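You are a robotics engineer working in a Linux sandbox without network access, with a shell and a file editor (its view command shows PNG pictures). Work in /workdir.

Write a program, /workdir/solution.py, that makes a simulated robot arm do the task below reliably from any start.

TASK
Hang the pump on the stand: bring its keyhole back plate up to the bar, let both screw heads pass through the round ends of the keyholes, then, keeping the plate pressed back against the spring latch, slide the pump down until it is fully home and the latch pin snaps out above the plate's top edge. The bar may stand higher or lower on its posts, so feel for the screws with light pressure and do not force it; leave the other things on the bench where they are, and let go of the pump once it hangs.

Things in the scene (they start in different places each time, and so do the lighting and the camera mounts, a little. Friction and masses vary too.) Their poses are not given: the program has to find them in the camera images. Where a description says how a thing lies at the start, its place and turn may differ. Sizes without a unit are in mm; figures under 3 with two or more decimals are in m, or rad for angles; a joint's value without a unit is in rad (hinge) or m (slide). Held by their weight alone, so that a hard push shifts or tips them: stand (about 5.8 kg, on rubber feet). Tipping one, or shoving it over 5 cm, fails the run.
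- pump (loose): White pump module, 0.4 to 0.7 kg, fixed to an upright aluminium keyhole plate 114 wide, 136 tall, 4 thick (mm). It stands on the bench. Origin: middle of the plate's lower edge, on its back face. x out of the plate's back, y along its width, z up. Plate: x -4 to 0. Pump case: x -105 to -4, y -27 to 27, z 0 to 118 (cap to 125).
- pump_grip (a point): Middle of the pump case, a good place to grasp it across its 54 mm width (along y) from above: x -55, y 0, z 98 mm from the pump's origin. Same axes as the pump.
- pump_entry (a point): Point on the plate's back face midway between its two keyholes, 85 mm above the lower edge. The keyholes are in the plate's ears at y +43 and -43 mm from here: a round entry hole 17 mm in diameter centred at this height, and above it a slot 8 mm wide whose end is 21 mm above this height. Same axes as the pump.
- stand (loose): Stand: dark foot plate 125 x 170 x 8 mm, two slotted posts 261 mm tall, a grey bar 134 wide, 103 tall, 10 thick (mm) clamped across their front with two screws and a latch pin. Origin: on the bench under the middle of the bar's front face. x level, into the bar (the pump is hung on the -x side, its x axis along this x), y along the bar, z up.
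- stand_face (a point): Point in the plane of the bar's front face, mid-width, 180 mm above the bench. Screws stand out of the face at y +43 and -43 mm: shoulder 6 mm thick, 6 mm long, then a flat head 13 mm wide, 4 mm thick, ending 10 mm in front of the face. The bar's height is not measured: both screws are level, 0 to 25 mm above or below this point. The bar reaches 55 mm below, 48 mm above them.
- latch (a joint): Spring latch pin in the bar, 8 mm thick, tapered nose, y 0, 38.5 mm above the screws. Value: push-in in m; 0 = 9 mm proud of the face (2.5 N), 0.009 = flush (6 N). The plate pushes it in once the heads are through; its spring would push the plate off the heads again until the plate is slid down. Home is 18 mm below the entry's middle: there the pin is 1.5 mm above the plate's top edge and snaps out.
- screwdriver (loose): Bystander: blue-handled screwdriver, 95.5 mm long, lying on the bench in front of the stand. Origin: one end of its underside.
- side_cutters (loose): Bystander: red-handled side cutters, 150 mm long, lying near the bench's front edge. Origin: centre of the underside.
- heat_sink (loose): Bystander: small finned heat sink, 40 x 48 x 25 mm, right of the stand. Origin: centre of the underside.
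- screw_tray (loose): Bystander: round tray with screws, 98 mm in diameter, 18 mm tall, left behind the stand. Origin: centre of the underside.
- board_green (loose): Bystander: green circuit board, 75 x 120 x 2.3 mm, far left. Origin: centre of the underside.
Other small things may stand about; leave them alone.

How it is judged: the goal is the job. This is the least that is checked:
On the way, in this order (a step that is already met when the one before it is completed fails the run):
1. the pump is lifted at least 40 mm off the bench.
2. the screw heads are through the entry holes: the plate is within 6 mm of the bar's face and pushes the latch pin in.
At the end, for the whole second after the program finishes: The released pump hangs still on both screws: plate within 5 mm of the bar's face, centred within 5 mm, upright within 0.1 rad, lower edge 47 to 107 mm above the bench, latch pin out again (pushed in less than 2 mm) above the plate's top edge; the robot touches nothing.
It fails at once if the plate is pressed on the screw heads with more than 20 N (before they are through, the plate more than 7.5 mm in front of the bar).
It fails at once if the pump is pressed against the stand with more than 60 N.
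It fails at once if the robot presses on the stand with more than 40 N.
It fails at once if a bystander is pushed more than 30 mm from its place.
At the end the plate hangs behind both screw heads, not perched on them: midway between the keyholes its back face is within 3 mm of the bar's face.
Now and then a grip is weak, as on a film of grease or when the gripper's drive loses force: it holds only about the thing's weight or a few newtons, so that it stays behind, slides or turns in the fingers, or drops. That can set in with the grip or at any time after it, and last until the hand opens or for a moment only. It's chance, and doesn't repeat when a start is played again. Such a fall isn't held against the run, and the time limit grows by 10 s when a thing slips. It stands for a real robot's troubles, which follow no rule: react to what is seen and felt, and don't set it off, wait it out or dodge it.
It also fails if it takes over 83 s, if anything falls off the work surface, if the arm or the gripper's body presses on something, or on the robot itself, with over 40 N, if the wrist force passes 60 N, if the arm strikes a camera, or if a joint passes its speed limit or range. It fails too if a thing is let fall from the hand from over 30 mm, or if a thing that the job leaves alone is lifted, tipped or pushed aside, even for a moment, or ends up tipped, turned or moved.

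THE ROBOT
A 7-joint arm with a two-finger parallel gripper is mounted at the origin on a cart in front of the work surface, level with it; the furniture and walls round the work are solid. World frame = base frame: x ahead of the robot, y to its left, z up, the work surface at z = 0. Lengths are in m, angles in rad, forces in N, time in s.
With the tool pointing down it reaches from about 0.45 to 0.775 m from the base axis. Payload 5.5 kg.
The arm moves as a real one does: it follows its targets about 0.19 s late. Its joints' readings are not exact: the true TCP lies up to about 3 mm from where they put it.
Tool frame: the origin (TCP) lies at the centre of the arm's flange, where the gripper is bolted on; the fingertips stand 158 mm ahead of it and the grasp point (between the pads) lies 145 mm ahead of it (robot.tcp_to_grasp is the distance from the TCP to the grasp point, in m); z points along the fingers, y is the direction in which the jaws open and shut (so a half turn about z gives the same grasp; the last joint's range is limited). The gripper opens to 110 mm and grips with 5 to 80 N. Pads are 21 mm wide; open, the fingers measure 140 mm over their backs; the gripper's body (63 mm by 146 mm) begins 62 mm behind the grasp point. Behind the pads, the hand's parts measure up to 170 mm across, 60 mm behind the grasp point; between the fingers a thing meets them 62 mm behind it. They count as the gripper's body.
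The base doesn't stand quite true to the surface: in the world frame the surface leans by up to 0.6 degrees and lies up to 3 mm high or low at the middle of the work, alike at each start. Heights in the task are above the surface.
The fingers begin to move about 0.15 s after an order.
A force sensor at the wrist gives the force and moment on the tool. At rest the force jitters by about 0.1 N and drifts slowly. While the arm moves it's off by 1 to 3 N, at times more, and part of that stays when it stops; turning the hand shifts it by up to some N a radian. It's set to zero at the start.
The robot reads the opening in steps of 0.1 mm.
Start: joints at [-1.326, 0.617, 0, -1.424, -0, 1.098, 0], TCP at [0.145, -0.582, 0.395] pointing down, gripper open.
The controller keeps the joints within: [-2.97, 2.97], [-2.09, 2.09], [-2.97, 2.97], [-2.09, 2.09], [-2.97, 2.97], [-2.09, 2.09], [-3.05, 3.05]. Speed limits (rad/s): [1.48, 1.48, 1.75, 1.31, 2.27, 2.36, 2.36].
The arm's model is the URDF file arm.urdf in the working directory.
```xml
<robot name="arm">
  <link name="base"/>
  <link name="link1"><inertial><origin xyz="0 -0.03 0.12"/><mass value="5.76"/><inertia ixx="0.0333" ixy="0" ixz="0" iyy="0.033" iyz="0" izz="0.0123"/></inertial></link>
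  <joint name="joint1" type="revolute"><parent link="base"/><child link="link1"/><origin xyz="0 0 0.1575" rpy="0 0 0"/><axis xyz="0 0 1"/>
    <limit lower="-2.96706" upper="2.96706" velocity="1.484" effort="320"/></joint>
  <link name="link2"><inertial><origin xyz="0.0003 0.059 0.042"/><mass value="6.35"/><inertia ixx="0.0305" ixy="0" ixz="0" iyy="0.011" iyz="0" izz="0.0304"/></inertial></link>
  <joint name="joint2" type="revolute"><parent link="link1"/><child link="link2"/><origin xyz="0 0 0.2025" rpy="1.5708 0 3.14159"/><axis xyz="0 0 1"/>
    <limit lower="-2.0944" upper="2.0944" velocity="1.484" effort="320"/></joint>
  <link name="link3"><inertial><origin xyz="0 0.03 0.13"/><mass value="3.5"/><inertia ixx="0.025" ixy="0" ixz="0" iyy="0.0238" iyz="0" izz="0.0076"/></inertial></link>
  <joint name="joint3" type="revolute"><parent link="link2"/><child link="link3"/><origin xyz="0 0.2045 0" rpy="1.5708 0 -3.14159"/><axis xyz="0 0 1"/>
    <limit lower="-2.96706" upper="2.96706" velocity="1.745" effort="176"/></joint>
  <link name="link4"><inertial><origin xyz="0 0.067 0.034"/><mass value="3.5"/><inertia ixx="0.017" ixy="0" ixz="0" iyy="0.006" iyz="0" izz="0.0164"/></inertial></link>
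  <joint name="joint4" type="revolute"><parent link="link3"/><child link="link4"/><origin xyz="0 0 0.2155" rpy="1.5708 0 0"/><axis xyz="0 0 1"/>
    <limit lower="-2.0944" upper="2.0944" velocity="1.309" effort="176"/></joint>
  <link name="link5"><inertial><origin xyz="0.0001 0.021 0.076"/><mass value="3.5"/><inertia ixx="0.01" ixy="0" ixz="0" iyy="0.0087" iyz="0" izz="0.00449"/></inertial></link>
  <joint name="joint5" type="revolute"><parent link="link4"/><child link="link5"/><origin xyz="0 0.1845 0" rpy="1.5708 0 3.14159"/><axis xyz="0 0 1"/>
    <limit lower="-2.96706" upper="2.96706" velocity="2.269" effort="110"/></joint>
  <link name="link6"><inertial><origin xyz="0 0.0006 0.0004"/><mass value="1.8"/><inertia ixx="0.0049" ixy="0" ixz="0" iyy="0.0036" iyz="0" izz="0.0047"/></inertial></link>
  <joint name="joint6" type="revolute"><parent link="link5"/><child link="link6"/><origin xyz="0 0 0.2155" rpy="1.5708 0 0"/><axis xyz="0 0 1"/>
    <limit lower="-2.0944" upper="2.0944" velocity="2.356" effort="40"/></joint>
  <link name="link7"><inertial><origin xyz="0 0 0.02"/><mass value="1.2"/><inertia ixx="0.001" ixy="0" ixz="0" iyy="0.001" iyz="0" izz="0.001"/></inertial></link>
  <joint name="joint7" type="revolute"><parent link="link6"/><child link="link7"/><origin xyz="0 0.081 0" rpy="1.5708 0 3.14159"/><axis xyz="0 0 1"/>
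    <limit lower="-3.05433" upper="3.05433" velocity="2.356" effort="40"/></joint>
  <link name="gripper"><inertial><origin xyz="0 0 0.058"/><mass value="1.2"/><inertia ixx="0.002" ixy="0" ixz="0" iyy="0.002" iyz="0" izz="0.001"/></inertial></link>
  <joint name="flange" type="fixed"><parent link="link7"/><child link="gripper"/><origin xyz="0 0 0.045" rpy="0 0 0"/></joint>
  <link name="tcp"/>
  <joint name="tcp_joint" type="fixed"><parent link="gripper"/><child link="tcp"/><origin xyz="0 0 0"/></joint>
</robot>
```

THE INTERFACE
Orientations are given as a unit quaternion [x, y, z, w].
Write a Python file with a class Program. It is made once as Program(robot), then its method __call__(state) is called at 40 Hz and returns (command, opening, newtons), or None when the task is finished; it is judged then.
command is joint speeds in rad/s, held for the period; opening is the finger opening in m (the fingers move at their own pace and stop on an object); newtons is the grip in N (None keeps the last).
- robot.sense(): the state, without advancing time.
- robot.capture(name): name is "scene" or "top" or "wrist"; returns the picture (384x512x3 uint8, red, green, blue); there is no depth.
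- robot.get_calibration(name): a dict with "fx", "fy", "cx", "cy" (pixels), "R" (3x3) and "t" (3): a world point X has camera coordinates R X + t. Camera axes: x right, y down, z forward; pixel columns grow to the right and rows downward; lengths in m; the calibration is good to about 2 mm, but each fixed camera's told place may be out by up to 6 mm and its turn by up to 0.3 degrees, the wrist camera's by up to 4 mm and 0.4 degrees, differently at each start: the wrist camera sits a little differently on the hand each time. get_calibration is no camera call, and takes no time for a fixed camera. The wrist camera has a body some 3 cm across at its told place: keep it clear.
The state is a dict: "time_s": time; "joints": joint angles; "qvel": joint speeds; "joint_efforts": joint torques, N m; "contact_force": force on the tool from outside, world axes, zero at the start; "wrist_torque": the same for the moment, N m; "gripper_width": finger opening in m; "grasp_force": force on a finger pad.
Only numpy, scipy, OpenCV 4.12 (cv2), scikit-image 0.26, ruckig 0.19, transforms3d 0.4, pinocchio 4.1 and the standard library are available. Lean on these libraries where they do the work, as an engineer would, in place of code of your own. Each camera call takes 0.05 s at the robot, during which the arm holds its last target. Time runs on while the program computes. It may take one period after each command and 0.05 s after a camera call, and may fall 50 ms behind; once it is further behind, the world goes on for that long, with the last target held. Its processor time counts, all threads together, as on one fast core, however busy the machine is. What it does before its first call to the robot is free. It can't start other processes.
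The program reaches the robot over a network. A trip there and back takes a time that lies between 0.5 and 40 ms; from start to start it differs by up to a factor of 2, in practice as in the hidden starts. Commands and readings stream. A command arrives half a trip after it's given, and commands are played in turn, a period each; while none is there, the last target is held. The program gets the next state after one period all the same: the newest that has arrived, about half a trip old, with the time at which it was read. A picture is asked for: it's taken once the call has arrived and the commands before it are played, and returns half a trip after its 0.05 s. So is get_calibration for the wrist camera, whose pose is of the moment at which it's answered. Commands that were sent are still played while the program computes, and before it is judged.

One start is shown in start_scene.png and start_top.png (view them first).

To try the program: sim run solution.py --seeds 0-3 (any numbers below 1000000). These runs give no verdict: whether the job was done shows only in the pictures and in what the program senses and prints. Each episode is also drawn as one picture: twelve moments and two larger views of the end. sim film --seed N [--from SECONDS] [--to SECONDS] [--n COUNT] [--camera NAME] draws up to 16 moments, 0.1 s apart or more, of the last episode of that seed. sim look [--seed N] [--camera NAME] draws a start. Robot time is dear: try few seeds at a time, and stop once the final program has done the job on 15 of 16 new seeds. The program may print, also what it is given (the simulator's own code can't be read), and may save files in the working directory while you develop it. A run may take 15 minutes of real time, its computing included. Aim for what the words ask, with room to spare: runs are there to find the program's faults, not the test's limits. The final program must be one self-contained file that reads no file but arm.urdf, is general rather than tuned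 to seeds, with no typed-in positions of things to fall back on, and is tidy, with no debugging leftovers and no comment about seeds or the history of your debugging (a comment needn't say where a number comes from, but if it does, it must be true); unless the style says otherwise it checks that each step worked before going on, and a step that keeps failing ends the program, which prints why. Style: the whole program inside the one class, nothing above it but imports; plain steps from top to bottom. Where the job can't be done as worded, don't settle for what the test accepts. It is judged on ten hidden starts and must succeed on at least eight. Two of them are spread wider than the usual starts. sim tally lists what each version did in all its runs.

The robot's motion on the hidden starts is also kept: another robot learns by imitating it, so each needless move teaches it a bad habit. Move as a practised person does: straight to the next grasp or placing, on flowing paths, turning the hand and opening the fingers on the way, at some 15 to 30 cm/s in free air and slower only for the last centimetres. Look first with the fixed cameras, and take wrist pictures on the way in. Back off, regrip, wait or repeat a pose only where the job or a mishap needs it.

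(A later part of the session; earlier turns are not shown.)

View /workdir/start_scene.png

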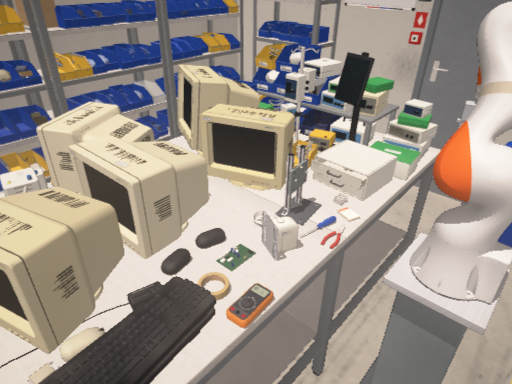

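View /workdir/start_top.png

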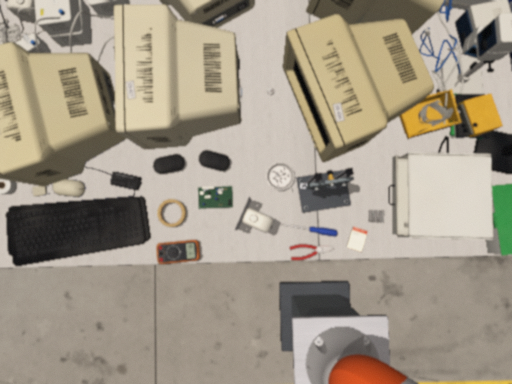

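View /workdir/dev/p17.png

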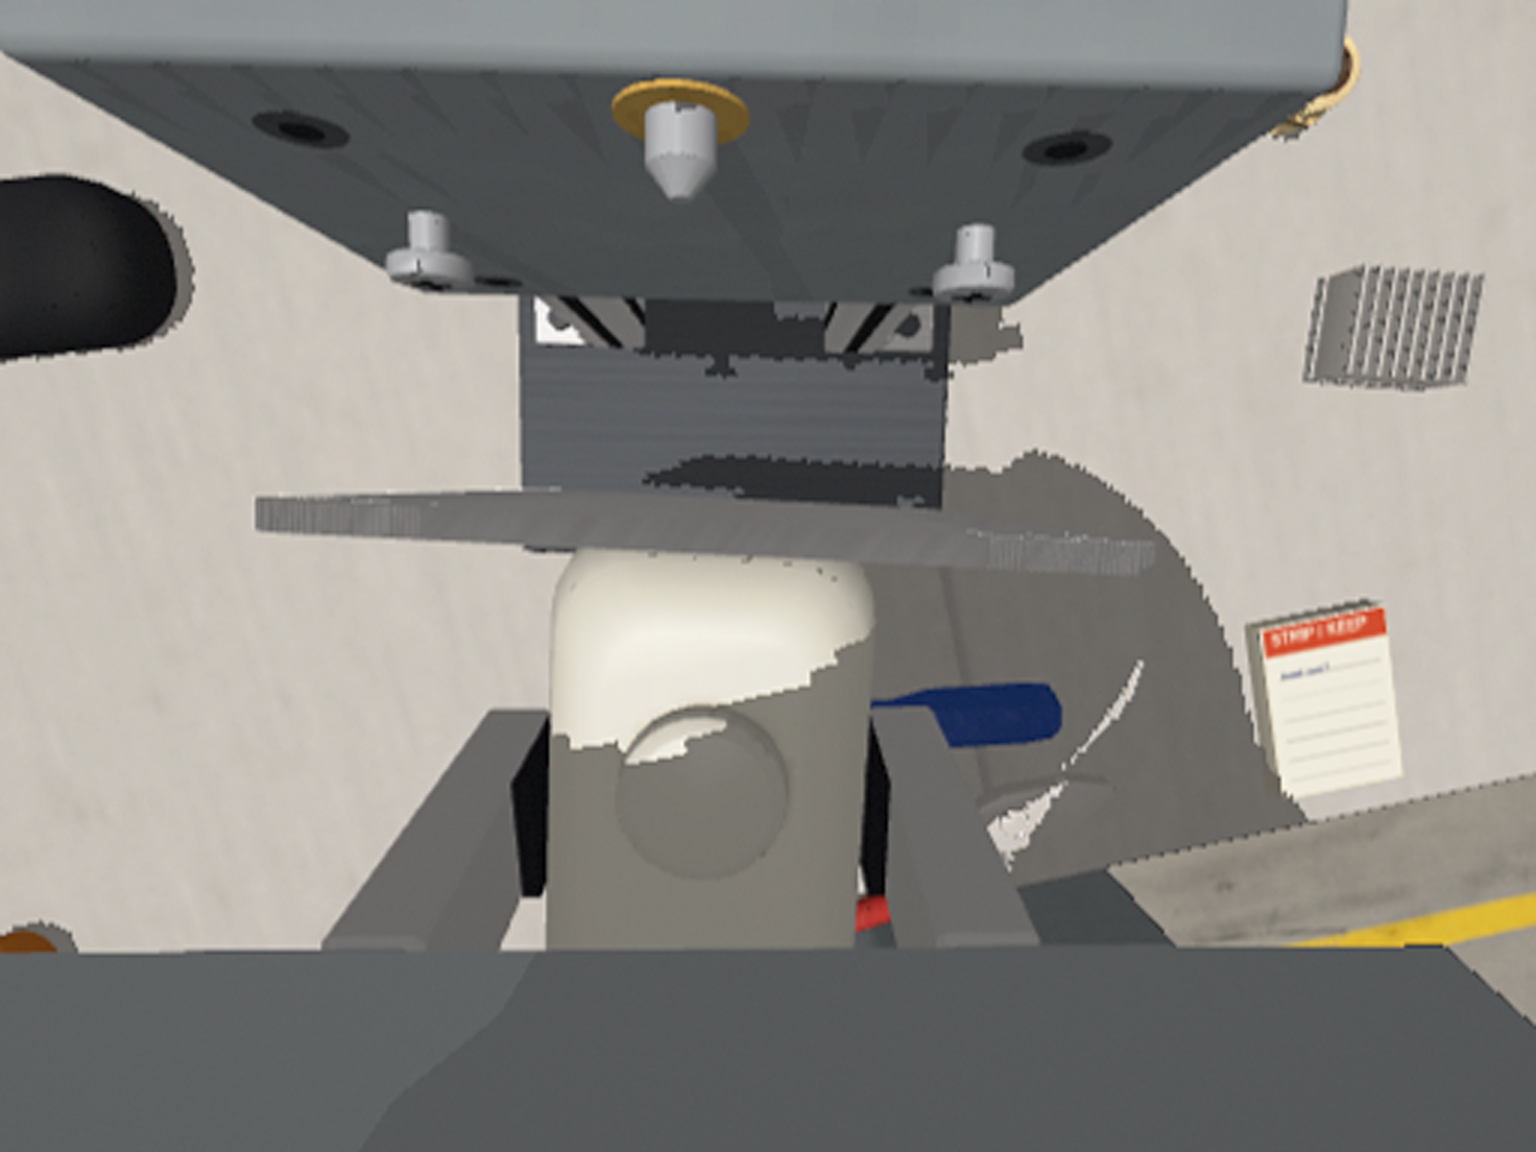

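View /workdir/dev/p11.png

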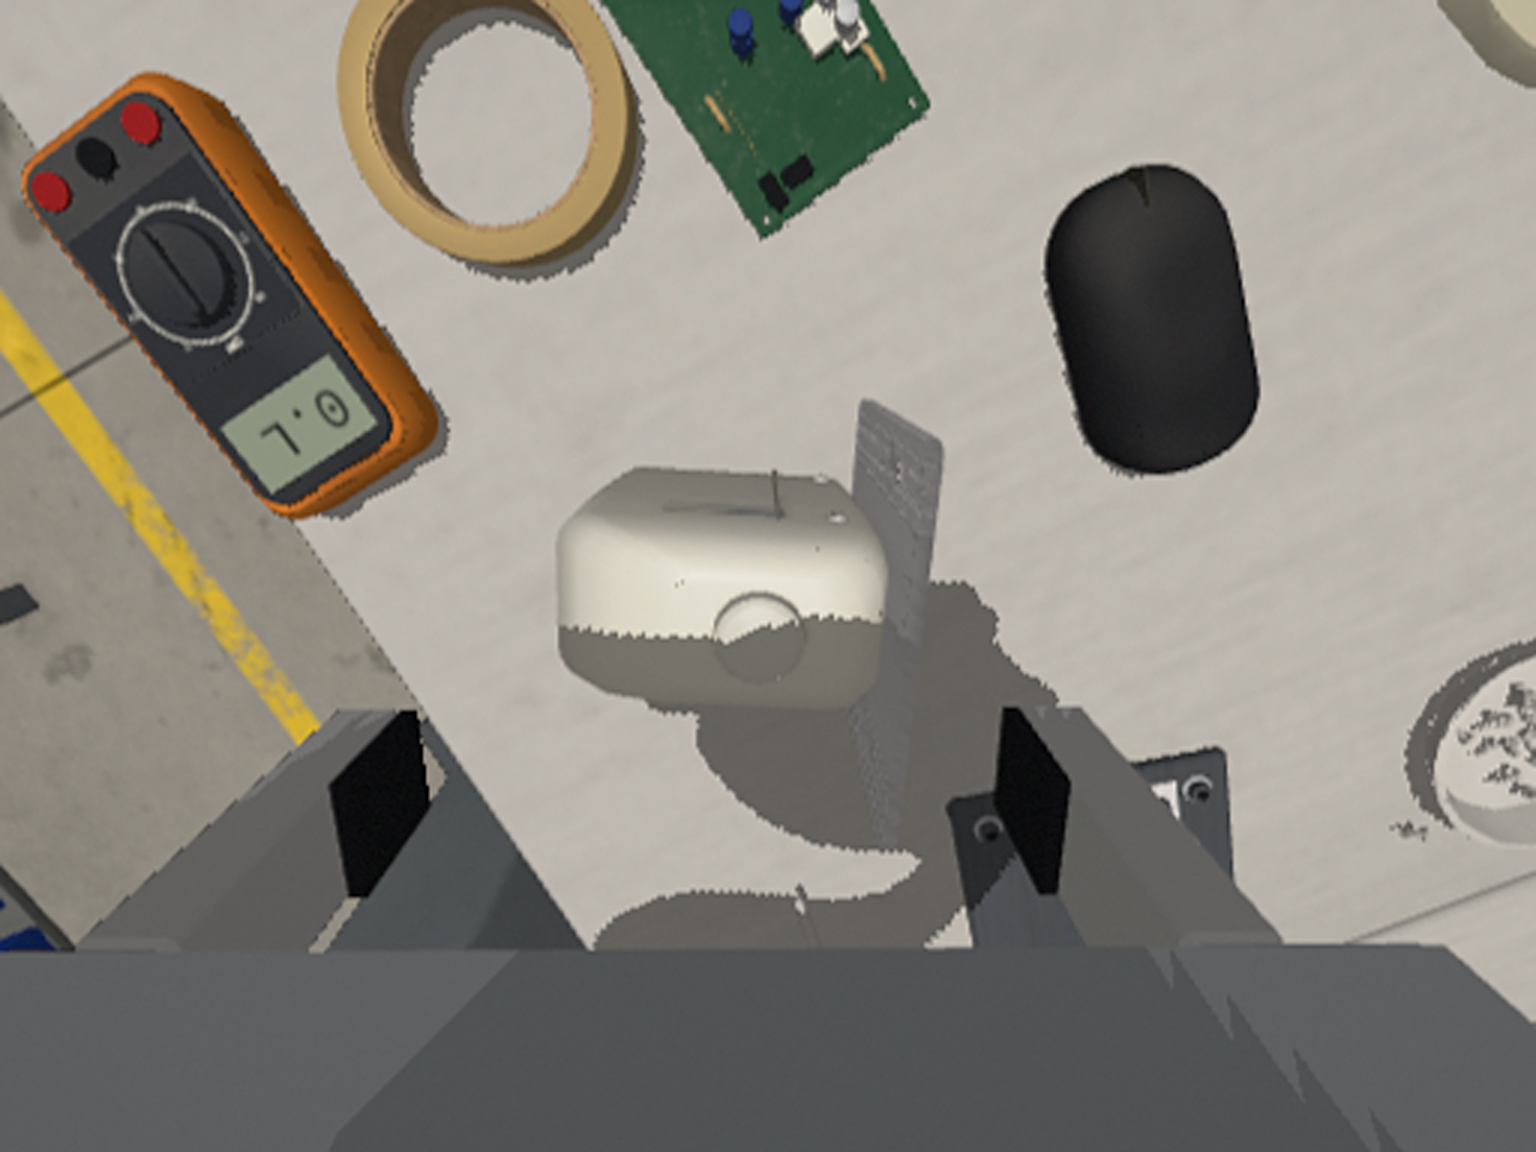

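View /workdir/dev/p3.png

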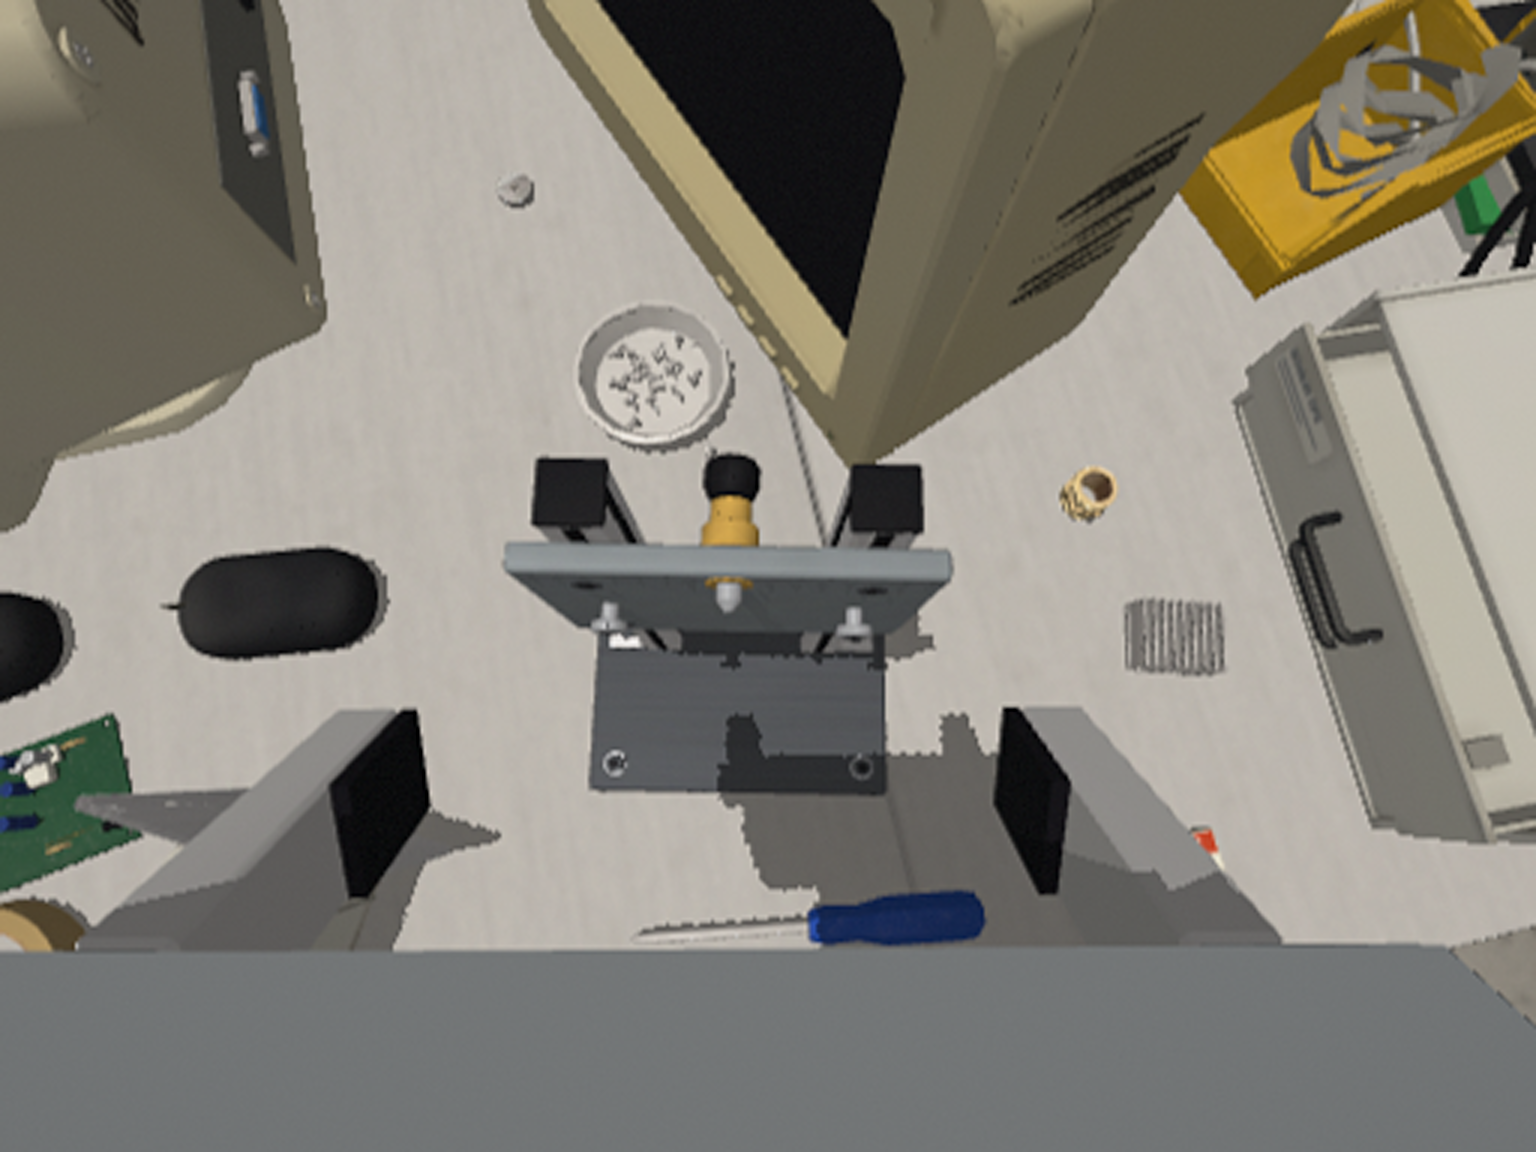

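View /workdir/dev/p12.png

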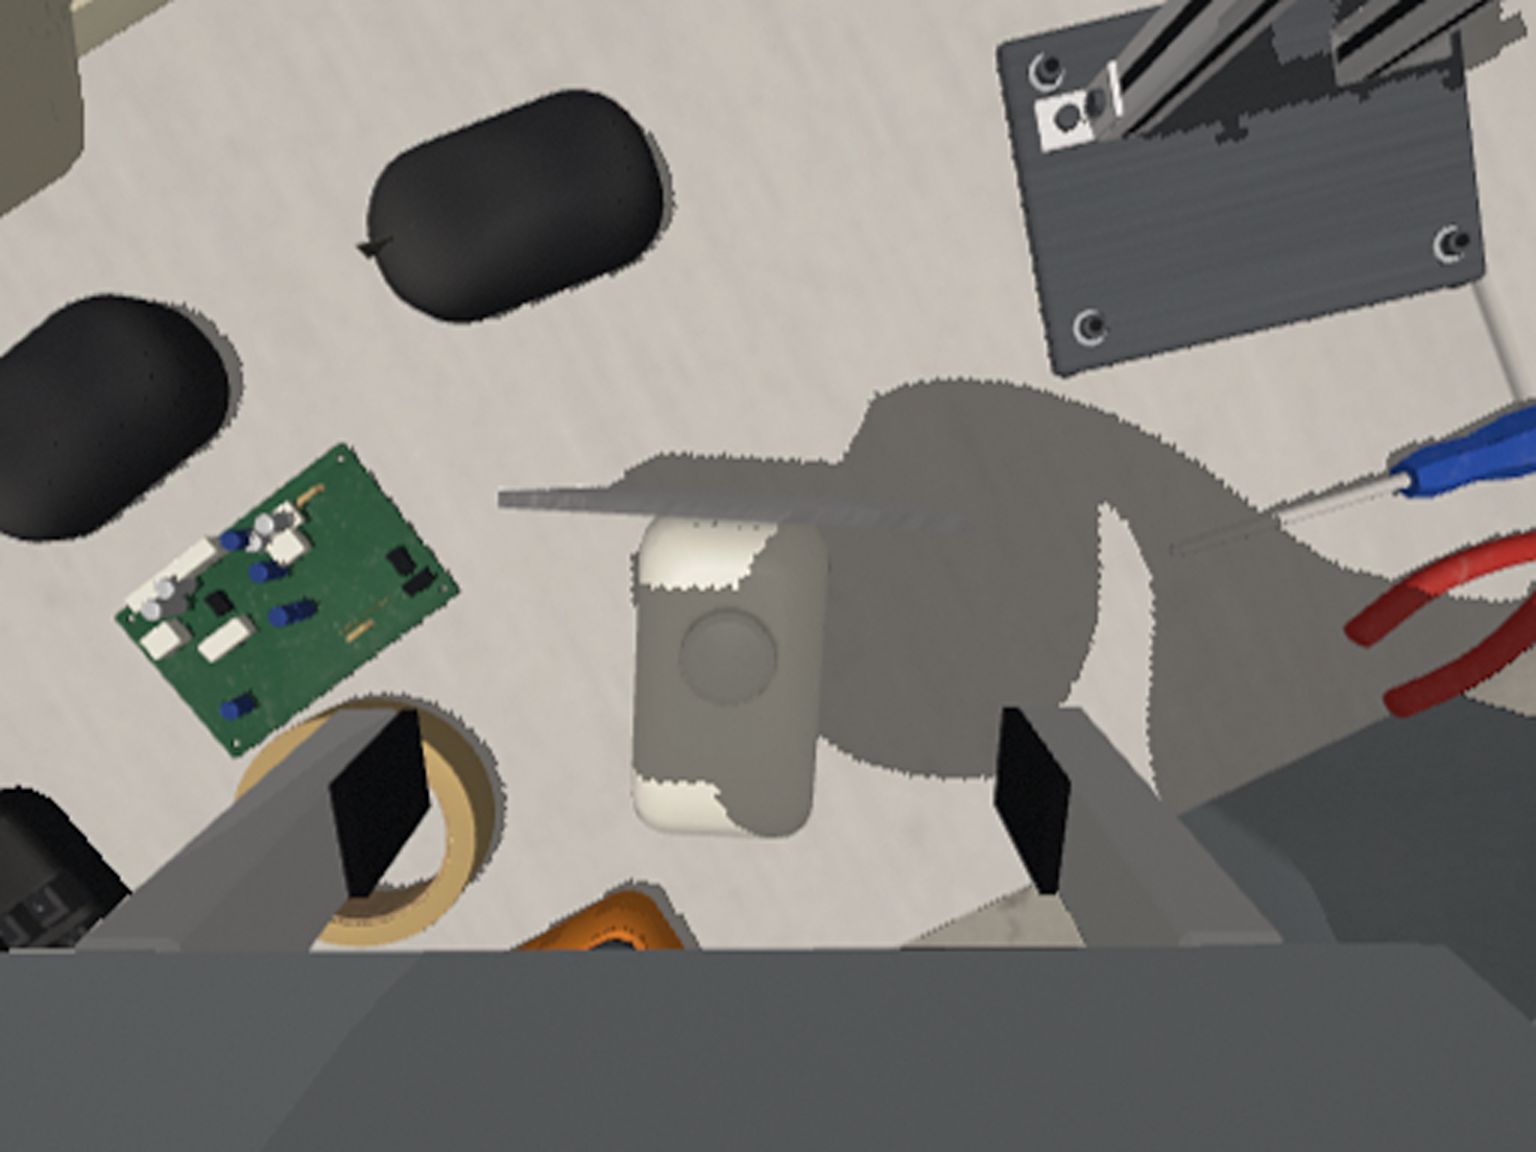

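```bash
cd /workdir; cat > dev/dyn.py <<'E'
import pickle,numpy as np,pinocchio as pin
np.set_printoptions(precision=2,suppress=True,linewidth=200)
D=pickle.load(open('dev/survey.pkl','rb'))
m=pin.buildModelFromUrdf('arm.urdf'); d=m.createData(); f=m.getFrameId('tcp')
def fk(q):
    pin.framesForwardKinematics(m,d,q); return d.oMf[f].homogeneous.copy()
for i,(s,q) in enumerate(D['log']):
    t=s['time_s']
    if 22<t<33 and i%4==0 or (t<3.5 and i%6==0):
        A=fk(s['joints']);B=fk(q)
        print(f'{t:.3f}',A[:3,3]*1e3,(B[:3,3]-A[:3,3])*1e3,s['contact_force'],s['wrist_torque'],round(s['gripper_width']*1e3,1),round(s['grasp_force'],1))
E
python dev/dyn.py; python -c "import matplotlib; print(matplotlib.__version__)"
```

```bash
cd /workdir; python - <<'E'
import cv2,numpy as np,pickle
D=pickle.load(open('dev/survey.pkl','rb'))
P=[p['im'][:,:,::-1] for p in D['pics']]
def c(i,x,y,w,k): return cv2.resize(P[i][y:y+w,x:x+w],(640,640),interpolation=cv2.INTER_CUBIC)
cv2.imwrite('dev/a.png',np.vstack([np.hstack([c(1,190,190,80,0),c(8,130,224,160,0),c(9,150,180,128,0)]),np.hstack([c(7,210,20,256,0),c(4,140,60,220,0),c(1,235,135,100,0)])]))
E
```

View /workdir/dev/a.png

```text
0.000 [ 145.37 -581.9   395.02] [0. 0. 0.] [0. 0. 0.] [-0. -0. -0.] 110.5 0.0
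0.325 [ 145.38 -581.89  394.99] [1.19 0.49 0.28] [-0.07  0.09  0.02] [0. 0. 0.] 110.5 0.0
0.475 [ 146.21 -581.53  395.18] [7.93 3.35 1.67] [-0.3  -0.39 -0.31] [-0.01  0.04  0.01] 110.0 0.0
0.625 [ 151.44 -579.31  396.28] [20.42  9.2   4.3 ] [-1.67 -0.09 -0.68] [-0.02  0.07  0.  ] 110.0 0.0
0.775 [ 165.03 -573.27  399.1 ] [35.88 18.05  7.67] [-2.56 -0.37  0.66] [-0.02  0.09 -0.  ] 110.0 0.0
0.925 [ 189.23 -561.44  404.24] [50.65 29.84 11.04] [-1.6  -1.36 -1.56] [-0.02  0.11 -0.  ] 110.0 0.0
1.075 [ 223.77 -541.87  411.72] [61.52 43.98 13.92] [-1.16  0.65  0.14] [-0.02  0.11 -0.01] 110.0 0.0
1.225 [ 266.19 -512.97  421.2 ] [66.18 59.03 15.92] [-0.17 -0.65 -0.3 ] [-0.01  0.14 -0.01] 110.0 0.0
1.375 [ 312.36 -473.94  432.09] [63.74 72.57 16.81] [-0.42  1.22 -1.69] [ 0.    0.15 -0.01] 110.0 0.0
1.525 [ 357.44 -425.58  443.67] [55.01 81.98 16.53] [-0.83  0.49  0.41] [ 0.02  0.18 -0.  ] 110.0 0.0
1.675 [ 396.92 -370.46  455.11] [42.33 85.22 15.27] [ 0.27 -1.47 -0.12] [ 0.05  0.21 -0.01] 110.0 0.0
1.825 [ 427.8  -312.72  465.75] [28.68 81.66 13.25] [0.47 0.44 0.17] [0.06 0.27 0.  ] 110.0 0.0
1.975 [ 449.17 -256.92  474.97] [16.66 71.88 10.83] [ 0.3  -0.95  0.04] [0.06 0.33 0.01] 110.0 0.0
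2.125 [ 461.89 -207.49  482.55] [ 7.97 57.75  8.2 ] [-1.    1.12  0.67] [0.05 0.4  0.02] 110.0 0.0
2.275 [ 468.21 -167.54  488.31] [ 2.85 41.45  5.64] [1.19 1.61 0.7 ] [0.03 0.45 0.01] 110.0 0.0
2.425 [ 470.59 -138.65  492.27] [ 0.61 25.34  3.37] [-0.3   1.05 -0.95] [0.   0.48 0.02] 110.0 0.0
2.575 [ 471.19 -120.79  494.69] [-0.02 11.85  1.52] [-0.97  0.51  0.19] [-0.03  0.5   0.01] 110.0 0.0
2.725 [ 471.2  -112.21  495.78] [-0.04  3.6   0.47] [-0.29  0.64 -0.98] [-0.06  0.51  0.  ] 110.0 0.0
2.875 [ 471.16 -109.47  496.15] [-0.    0.86  0.1 ] [-0.51 -0.46 -0.33] [-0.09  0.52 -0.  ] 110.0 0.0
3.025 [ 471.16 -108.78  496.22] [0.   0.17 0.04] [-0.53 -0.46 -0.05] [-0.09  0.51 -0.01] 110.0 0.0
3.175 [ 471.16 -108.66  496.25] [0.   0.04 0.  ] [-0.55 -0.41 -0.39] [-0.1   0.52 -0.01] 110.0 0.0
3.408 [ 471.16 -108.6   496.26] [ 0.06  0.32 -0.08] [-0.62 -0.54 -0.29] [-0.1   0.51 -0.  ] 110.0 0.0
22.158 [481.56 394.43 332.77] [ 0.02  0.01 -0.22] [-0.44  0.16  0.02] [ 0.12  0.24 -0.  ] 110.0 0.0
22.258 [481.57 394.41 332.7 ] [ 0.1   0.1  -1.67] [-0.39  0.06  0.1 ] [0.12 0.24 0.  ] 110.0 0.0
22.358 [481.6  394.45 332.22] [ 0.28  0.2  -4.77] [-0.54  0.39  0.26] [ 0.12  0.24 -0.  ] 110.0 0.0
22.458 [481.71 394.53 330.57] [ 0.47  0.34 -9.02] [-0.59  0.44  0.42] [ 0.11  0.23 -0.  ] 110.0 0.0
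22.558 [481.92 394.66 327.1 ] [  0.58   0.45 -13.67] [-0.52 -0.13  0.75] [ 0.11  0.23 -0.  ] 110.0 0.0
22.658 [482.23 394.85 321.56] [  0.57   0.47 -18.05] [-0.85  0.05  0.74] [ 0.1   0.23 -0.  ] 110.0 0.0
22.758 [482.52 395.09 313.92] [  0.45   0.34 -21.5 ] [-0.8  -0.08  1.06] [ 0.12  0.23 -0.  ] 110.0 0.0
22.858 [482.78 395.32 304.59] [  0.18   0.12 -23.64] [ 0.53  0.6  -0.05] [ 0.11  0.24 -0.  ] 110.0 0.0
22.958 [482.95 395.43 294.03] [ -0.16  -0.11 -24.14] [-1.46  0.53 -0.46] [ 0.12  0.24 -0.  ] 110.0 0.0
23.058 [482.96 395.46 283.03] [ -0.46  -0.35 -23.02] [-1.25 -0.45  0.87] [ 0.12  0.24 -0.01] 110.0 0.0
23.158 [482.82 395.34 272.28] [ -0.65  -0.48 -20.34] [-1.07  0.61 -0.13] [ 0.12  0.24 -0.  ] 110.0 0.0
23.258 [482.59 395.13 262.55] [ -0.71  -0.48 -16.46] [-0.84 -0.1   0.12] [ 0.13  0.25 -0.01] 110.0 0.0
23.358 [482.25 394.93 254.45] [ -0.58  -0.43 -11.9 ] [-0.24  0.37 -0.42] [ 0.12  0.25 -0.01] 110.0 0.0
23.458 [481.95 394.72 248.33] [-0.37 -0.28 -7.28] [-0.49 -0.22 -0.22] [ 0.11  0.24 -0.01] 110.0 0.0
23.558 [481.75 394.55 244.36] [-0.19 -0.12 -3.56] [ 0.1   0.09 -0.45] [ 0.11  0.25 -0.  ] 110.0 0.0
23.658 [481.64 394.44 242.21] [-0.07 -0.01 -1.41] [-0.79 -0.15 -0.5 ] [ 0.11  0.24 -0.01] 110.0 0.0
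23.758 [481.59 394.44 241.33] [-0.02 -0.01 -0.53] [-0.43  0.02 -0.01] [ 0.11  0.25 -0.01] 110.0 0.0
23.858 [481.57 394.42 241.01] [-0.    0.01 -0.21] [-0.41 -0.05 -0.01] [ 0.11  0.24 -0.  ] 110.0 0.0
23.958 [481.57 394.43 240.88] [-0.01  0.01 -0.08] [-0.19  0.05  0.01] [0.12 0.25 0.  ] 110.0 0.0
24.058 [481.57 394.4  240.81] [-0.    0.03 -0.01] [-0.46 -0.1  -0.08] [ 0.11  0.24 -0.01] 110.0 0.0
24.242 [481.54 394.42 240.78] [0.02 0.02 0.02] [-0.36 -0.19 -0.03] [0.12 0.24 0.01] 110.0 0.0
24.342 [481.56 394.41 240.78] [0.   0.02 0.02] [-0.44 -0.25 -0.03] [ 0.11  0.24 -0.  ] 108.4 0.0
24.442 [481.55 394.42 240.78] [0.01 0.01 0.01] [-0.43 -0.03  0.03] [0.12 0.25 0.  ] 77.7 0.0
24.542 [481.58 394.4  240.79] [-0.01  0.03  0.01] [-0.59 -0.16 -0.15] [0.19 0.25 0.04] 53.5 59.1
24.642 [481.55 394.44 240.82] [ 0.01 -0.01 -0.02] [-0.51 -0.1  -0.11] [0.17 0.24 0.04] 53.5 59.1
24.742 [481.54 394.43 240.76] [0.03 0.   0.03] [-0.56 -0.2  -0.02] [0.17 0.25 0.04] 53.5 59.1
24.842 [481.56 394.44 240.82] [ 0.   -0.01 -0.02] [-0.34  0.03  0.11] [0.18 0.25 0.04] 53.5 59.1
24.942 [481.56 394.41 240.79] [0.   0.02 0.01] [-0.43 -0.09 -0.17] [0.17 0.25 0.04] 53.5 59.1
25.042 [481.56 394.45 240.79] [ 0.01 -0.02  0.01] [-0.52 -0.18  0.05] [0.18 0.24 0.04] 53.5 59.1
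25.142 [481.55 394.43 240.79] [0.02 0.01 0.01] [-0.52 -0.19  0.04] [0.17 0.25 0.04] 53.5 59.1
25.325 [481.54 394.42 240.76] [0.04 0.02 0.3 ] [-0.55  0.03  0.04] [0.18 0.25 0.04] 53.5 59.1
25.425 [481.56 394.42 240.83] [0.13 0.1  1.81] [ 0.01  0.09 -2.78] [0.24 0.22 0.02] 53.5 59.1
25.525 [481.51 394.39 241.21] [0.4  0.29 5.17] [-0.34 -0.26 -6.07] [ 0.23  0.47 -0.01] 53.5 59.1
25.625 [481.58 394.43 242.87] [0.66 0.49 9.67] [-0.61 -0.41 -5.97] [0.23 0.44 0.  ] 53.5 59.1
25.725 [481.8  394.6  246.51] [ 0.82  0.58 14.54] [-1.22  0.02 -5.89] [ 0.23  0.45 -0.01] 53.5 59.1
25.825 [482.12 394.81 252.29] [ 0.82  0.61 19.17] [-0.78 -0.28 -6.14] [ 0.24  0.45 -0.  ] 53.5 59.1
25.925 [482.46 395.06 260.27] [ 0.66  0.49 22.84] [-0.46 -0.03 -6.18] [0.24 0.44 0.01] 53.5 59.1
26.025 [482.77 395.31 270.07] [ 0.35  0.24 25.15] [-0.92 -0.35 -5.79] [0.24 0.44 0.  ] 53.5 59.1
26.125 [483.   395.45 281.17] [-0.07 -0.03 25.74] [ 0.41 -0.53 -5.02] [ 0.24  0.43 -0.  ] 53.5 59.1
26.225 [483.04 395.5  292.78] [-0.43 -0.31 24.6 ] [-0.97 -0.32 -5.26] [ 0.24  0.43 -0.  ] 53.5 59.1
26.325 [482.89 395.41 304.09] [-0.65 -0.49 21.85] [-0.41 -0.22 -5.12] [ 0.23  0.43 -0.  ] 53.5 59.1
26.425 [482.64 395.2  314.4 ] [-0.73 -0.52 17.76] [ 0.1  -0.57 -5.23] [ 0.23  0.42 -0.01] 53.5 59.1
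26.525 [482.31 394.98 323.06] [-0.62 -0.46 12.87] [-0.37  0.73 -5.31] [0.22 0.43 0.  ] 53.5 59.1
26.625 [481.96 394.74 329.54] [-0.38 -0.3   7.99] [-0.96  0.33 -4.54] [0.22 0.43 0.  ] 53.5 59.1
26.725 [481.74 394.56 333.75] [-0.18 -0.13  4.04] [-0.71 -0.27 -4.77] [ 0.23  0.43 -0.  ] 53.5 59.1
26.825 [481.61 394.44 336.03] [-0.04 -0.01  1.77] [-0.9  -0.25 -5.23] [ 0.21  0.43 -0.  ] 53.5 59.1
26.925 [481.55 394.36 336.98] [0.01 0.07 0.82] [-0.58  0.14 -5.37] [0.23 0.43 0.  ] 53.5 59.1
27.025 [481.5  394.39 337.33] [0.07 0.04 0.46] [-0.48 -0.23 -5.44] [0.23 0.44 0.  ] 53.5 59.1
27.125 [481.51 394.36 337.48] [0.06 0.07 0.32] [-0.39 -0.06 -5.57] [ 0.23  0.42 -0.  ] 53.5 59.1
27.225 [481.5  394.38 337.53] [0.07 0.05 0.27] [-0.5   0.04 -5.48] [ 0.23  0.43 -0.  ] 53.5 59.1
27.400 [481.47 394.38 337.56] [ 0.11 -0.1   0.24] [-0.31 -0.1  -5.49] [ 0.23  0.43 -0.  ] 53.5 59.1
27.500 [481.5  394.32 337.53] [ 0.19 -1.01  0.31] [-0.27  0.16 -5.48] [ 0.24  0.43 -0.  ] 53.5 59.1
27.600 [481.53 394.   337.54] [ 0.41 -3.11  0.4 ] [-0.45  0.23 -5.37] [0.25 0.43 0.  ] 53.5 59.1
27.700 [481.61 392.93 337.59] [ 0.75 -6.36  0.51] [-0.51  0.36 -5.64] [0.27 0.44 0.  ] 53.5 59.1
27.800 [481.84 390.53 337.69] [  1.06 -10.44   0.64] [-0.19  1.   -5.4 ] [0.27 0.44 0.01] 53.5 59.1
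27.900 [482.25 386.34 337.83] [  1.23 -14.99   0.81] [ 0.09  0.04 -5.55] [0.28 0.43 0.  ] 53.5 59.1
28.000 [482.78 380.15 338.07] [  1.16 -19.77   0.91] [-0.1   0.75 -5.24] [0.29 0.43 0.01] 53.5 59.1
28.100 [483.34 371.8  338.38] [  0.79 -24.46   0.96] [ 0.19  0.54 -5.26] [0.27 0.43 0.  ] 53.5 59.1
28.200 [483.8  361.28 338.71] [  0.04 -28.78   0.97] [-1.    0.73 -5.67] [0.26 0.42 0.  ] 53.5 59.1
28.300 [484.   348.72 339.04] [ -1.09 -32.48   0.94] [-0.92  1.22 -4.98] [0.26 0.42 0.01] 53.5 59.1
28.400 [483.79 334.37 339.42] [ -2.57 -35.37   0.78] [-0.87  0.09 -4.56] [0.24 0.41 0.  ] 53.5 59.1
28.500 [482.99 318.59 339.74] [ -4.26 -37.35   0.58] [-1.54 -0.35 -5.44] [0.22 0.41 0.  ] 53.5 59.1
28.600 [481.46 301.68 339.96] [ -6.06 -38.22   0.37] [ 0.08 -0.22 -6.79] [0.2  0.41 0.  ] 53.5 59.1
28.700 [479.13 284.26 340.09] [ -7.74 -38.1    0.14] [ 0.17  0.03 -4.11] [0.18 0.41 0.  ] 53.5 59.1
28.800 [476.01 266.74 340.12] [ -9.19 -36.94  -0.09] [-0.28 -0.94 -4.6 ] [0.16 0.42 0.  ] 53.5 59.1
28.900 [472.19 249.57 340.08] [-10.24 -34.82  -0.35] [-0.38 -0.6  -5.45] [0.13 0.42 0.  ] 53.5 59.1
29.000 [467.78 233.24 339.89] [-10.75 -31.91  -0.5 ] [ 0.88 -0.44 -4.14] [ 0.11  0.44 -0.  ] 53.5 59.1
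29.100 [463.04 218.15 339.62] [-10.69 -28.37  -0.6 ] [ 0.75  0.35 -4.8 ] [ 0.1   0.45 -0.01] 53.5 59.1
29.200 [458.23 204.57 339.31] [-10.08 -24.34  -0.63] [-0.6  -1.91 -5.31] [ 0.1   0.46 -0.01] 53.5 59.1
29.300 [453.57 192.8  338.95] [ -8.94 -20.07  -0.58] [-1.73 -0.98 -4.44] [ 0.08  0.47 -0.01] 53.5 59.1
29.400 [449.34 182.98 338.63] [ -7.41 -15.73  -0.51] [-1.52 -0.94 -4.73] [ 0.07  0.48 -0.  ] 53.5 59.1
29.500 [445.69 175.12 338.29] [ -5.61 -11.5   -0.35] [-1.24  0.54 -5.24] [ 0.07  0.5  -0.  ] 53.5 59.1
29.600 [442.86 169.24 338.04] [-3.83 -7.65 -0.2 ] [-1.31  0.01 -6.17] [ 0.07  0.5  -0.01] 53.5 59.1
29.700 [440.82 165.18 337.84] [-2.21 -4.4  -0.04] [-0.24 -0.47 -6.16] [ 0.07  0.49 -0.  ] 53.5 59.1
29.800 [439.58 162.75 337.75] [-1.03 -2.09  0.04] [-0.67  0.09 -5.32] [ 0.1   0.47 -0.  ] 53.5 59.1
29.900 [438.88 161.45 337.67] [-0.34 -0.79  0.13] [-0.4   0.   -5.76] [ 0.1   0.49 -0.  ] 53.5 59.1
30.000 [438.61 160.91 337.66] [-0.07 -0.25  0.14] [-0.54 -0.   -5.59] [ 0.11  0.49 -0.  ] 53.5 59.1
30.100 [438.49 160.74 337.65] [ 0.05 -0.08  0.15] [-0.49 -0.11 -5.22] [ 0.12  0.47 -0.01] 53.5 59.1
30.200 [438.46 160.64 337.65] [0.09 0.02 0.15] [-0.44 -0.02 -5.45] [0.12 0.47 0.01] 53.5 59.1
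30.300 [438.43 160.62 337.62] [0.11 0.04 0.18] [-0.41  0.01 -5.43] [ 0.12  0.47 -0.  ] 53.5 59.1
30.483 [438.43 160.61 337.63] [0.33 0.01 0.17] [-0.41  0.07 -5.33] [ 0.12  0.48 -0.01] 53.5 59.1
30.583 [438.48 160.61 337.64] [ 1.48 -0.24  0.17] [-0.58 -0.08 -5.49] [0.12 0.48 0.01] 53.5 59.1
30.683 [438.88 160.52 337.62] [ 3.65 -0.68  0.2 ] [-0.89 -0.01 -5.11] [ 0.12  0.5  -0.  ] 53.5 59.1
30.783 [440.16 160.26 337.65] [ 6.14 -1.24  0.19] [-1.02  0.61 -5.35] [ 0.12  0.5  -0.  ] 53.5 59.1
30.883 [442.57 159.77 337.68] [ 8.19 -1.75  0.17] [-0.95  0.06 -5.22] [ 0.11  0.52 -0.  ] 53.5 59.1
30.983 [445.99 159.04 337.66] [ 9.21 -2.07  0.18] [-0.85 -0.02 -5.02] [ 0.11  0.49 -0.  ] 53.5 59.1
31.083 [450.03 158.12 337.67] [ 8.92 -2.07  0.15] [-0.49 -0.25 -5.19] [0.12 0.49 0.  ] 53.5 59.1
31.183 [454.15 157.17 337.67] [ 7.35 -1.77  0.14] [-0.46 -0.06 -5.28] [ 0.12  0.46 -0.  ] 53.5 59.1
31.283 [457.72 156.27 337.64] [ 4.97 -1.18  0.15] [-0.34  0.68 -5.8 ] [0.11 0.44 0.  ] 53.5 59.1
31.383 [460.28 155.62 337.63] [ 2.62 -0.59  0.17] [-0.3  -0.11 -5.58] [0.11 0.45 0.  ] 53.5 59.1
31.483 [461.74 155.25 337.62] [ 1.16 -0.22  0.17] [-0.6  -0.11 -5.01] [ 0.11  0.46 -0.01] 53.5 59.1
31.583 [462.38 155.08 337.6 ] [ 0.52 -0.05  0.2 ] [-0.61 -0.06 -5.48] [0.1  0.47 0.  ] 53.5 59.1
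31.683 [462.62 155.03 337.59] [0.28 0.   0.2 ] [-0.59  0.01 -5.27] [ 0.11  0.47 -0.01] 53.5 59.1
31.783 [462.74 155.   337.64] [0.16 0.04 0.16] [-0.54  0.   -5.4 ] [ 0.11  0.48 -0.  ] 53.5 59.1
31.883 [462.77 155.   337.62] [0.13 0.03 0.17] [-0.58 -0.   -5.39] [ 0.12  0.48 -0.  ] 53.5 59.1
32.225 [462.78 155.   337.62] [-0.09  0.09  0.18] [-0.64 -0.01 -5.32] [0.11 0.49 0.  ] 53.5 59.1
32.325 [462.73 155.03 337.64] [-1.23  0.37  0.17] [-0.51 -0.13 -5.46] [ 0.11  0.47 -0.01] 53.5 59.1
32.425 [462.33 155.1  337.63] [-3.38  0.95  0.2 ] [-0.29 -0.27 -5.19] [0.1  0.45 0.  ] 53.5 59.1
32.525 [461.07 155.42 337.62] [-5.87  1.55  0.22] [-0.12 -0.05 -5.23] [ 0.1   0.45 -0.01] 53.5 59.1
32.625 [458.64 156.   337.62] [-7.88  2.02  0.23] [-0.18 -0.36 -5.31] [0.09 0.46 0.  ] 53.5 59.1
32.725 [455.28 156.92 337.67] [-8.97  2.11  0.17] [ 0.27 -0.11 -4.71] [ 0.11  0.46 -0.  ] 53.5 59.1
32.825 [451.27 157.83 337.67] [-8.73  2.    0.15] [-0.01 -0.53 -5.09] [0.11 0.47 0.  ] 53.5 59.1
32.925 [447.15 158.78 337.67] [-7.19  1.59  0.14] [-0.74 -0.16 -5.35] [ 0.12  0.49 -0.01] 53.5 59.1
Traceback (most recent call last):
  File "<string>", line 1, in <module>
    import matplotlib; print(matplotlib.__version__)
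    ^^^^^^^^^^^^^^^^^
ModuleNotFoundError: No module named 'matplotlib'
```

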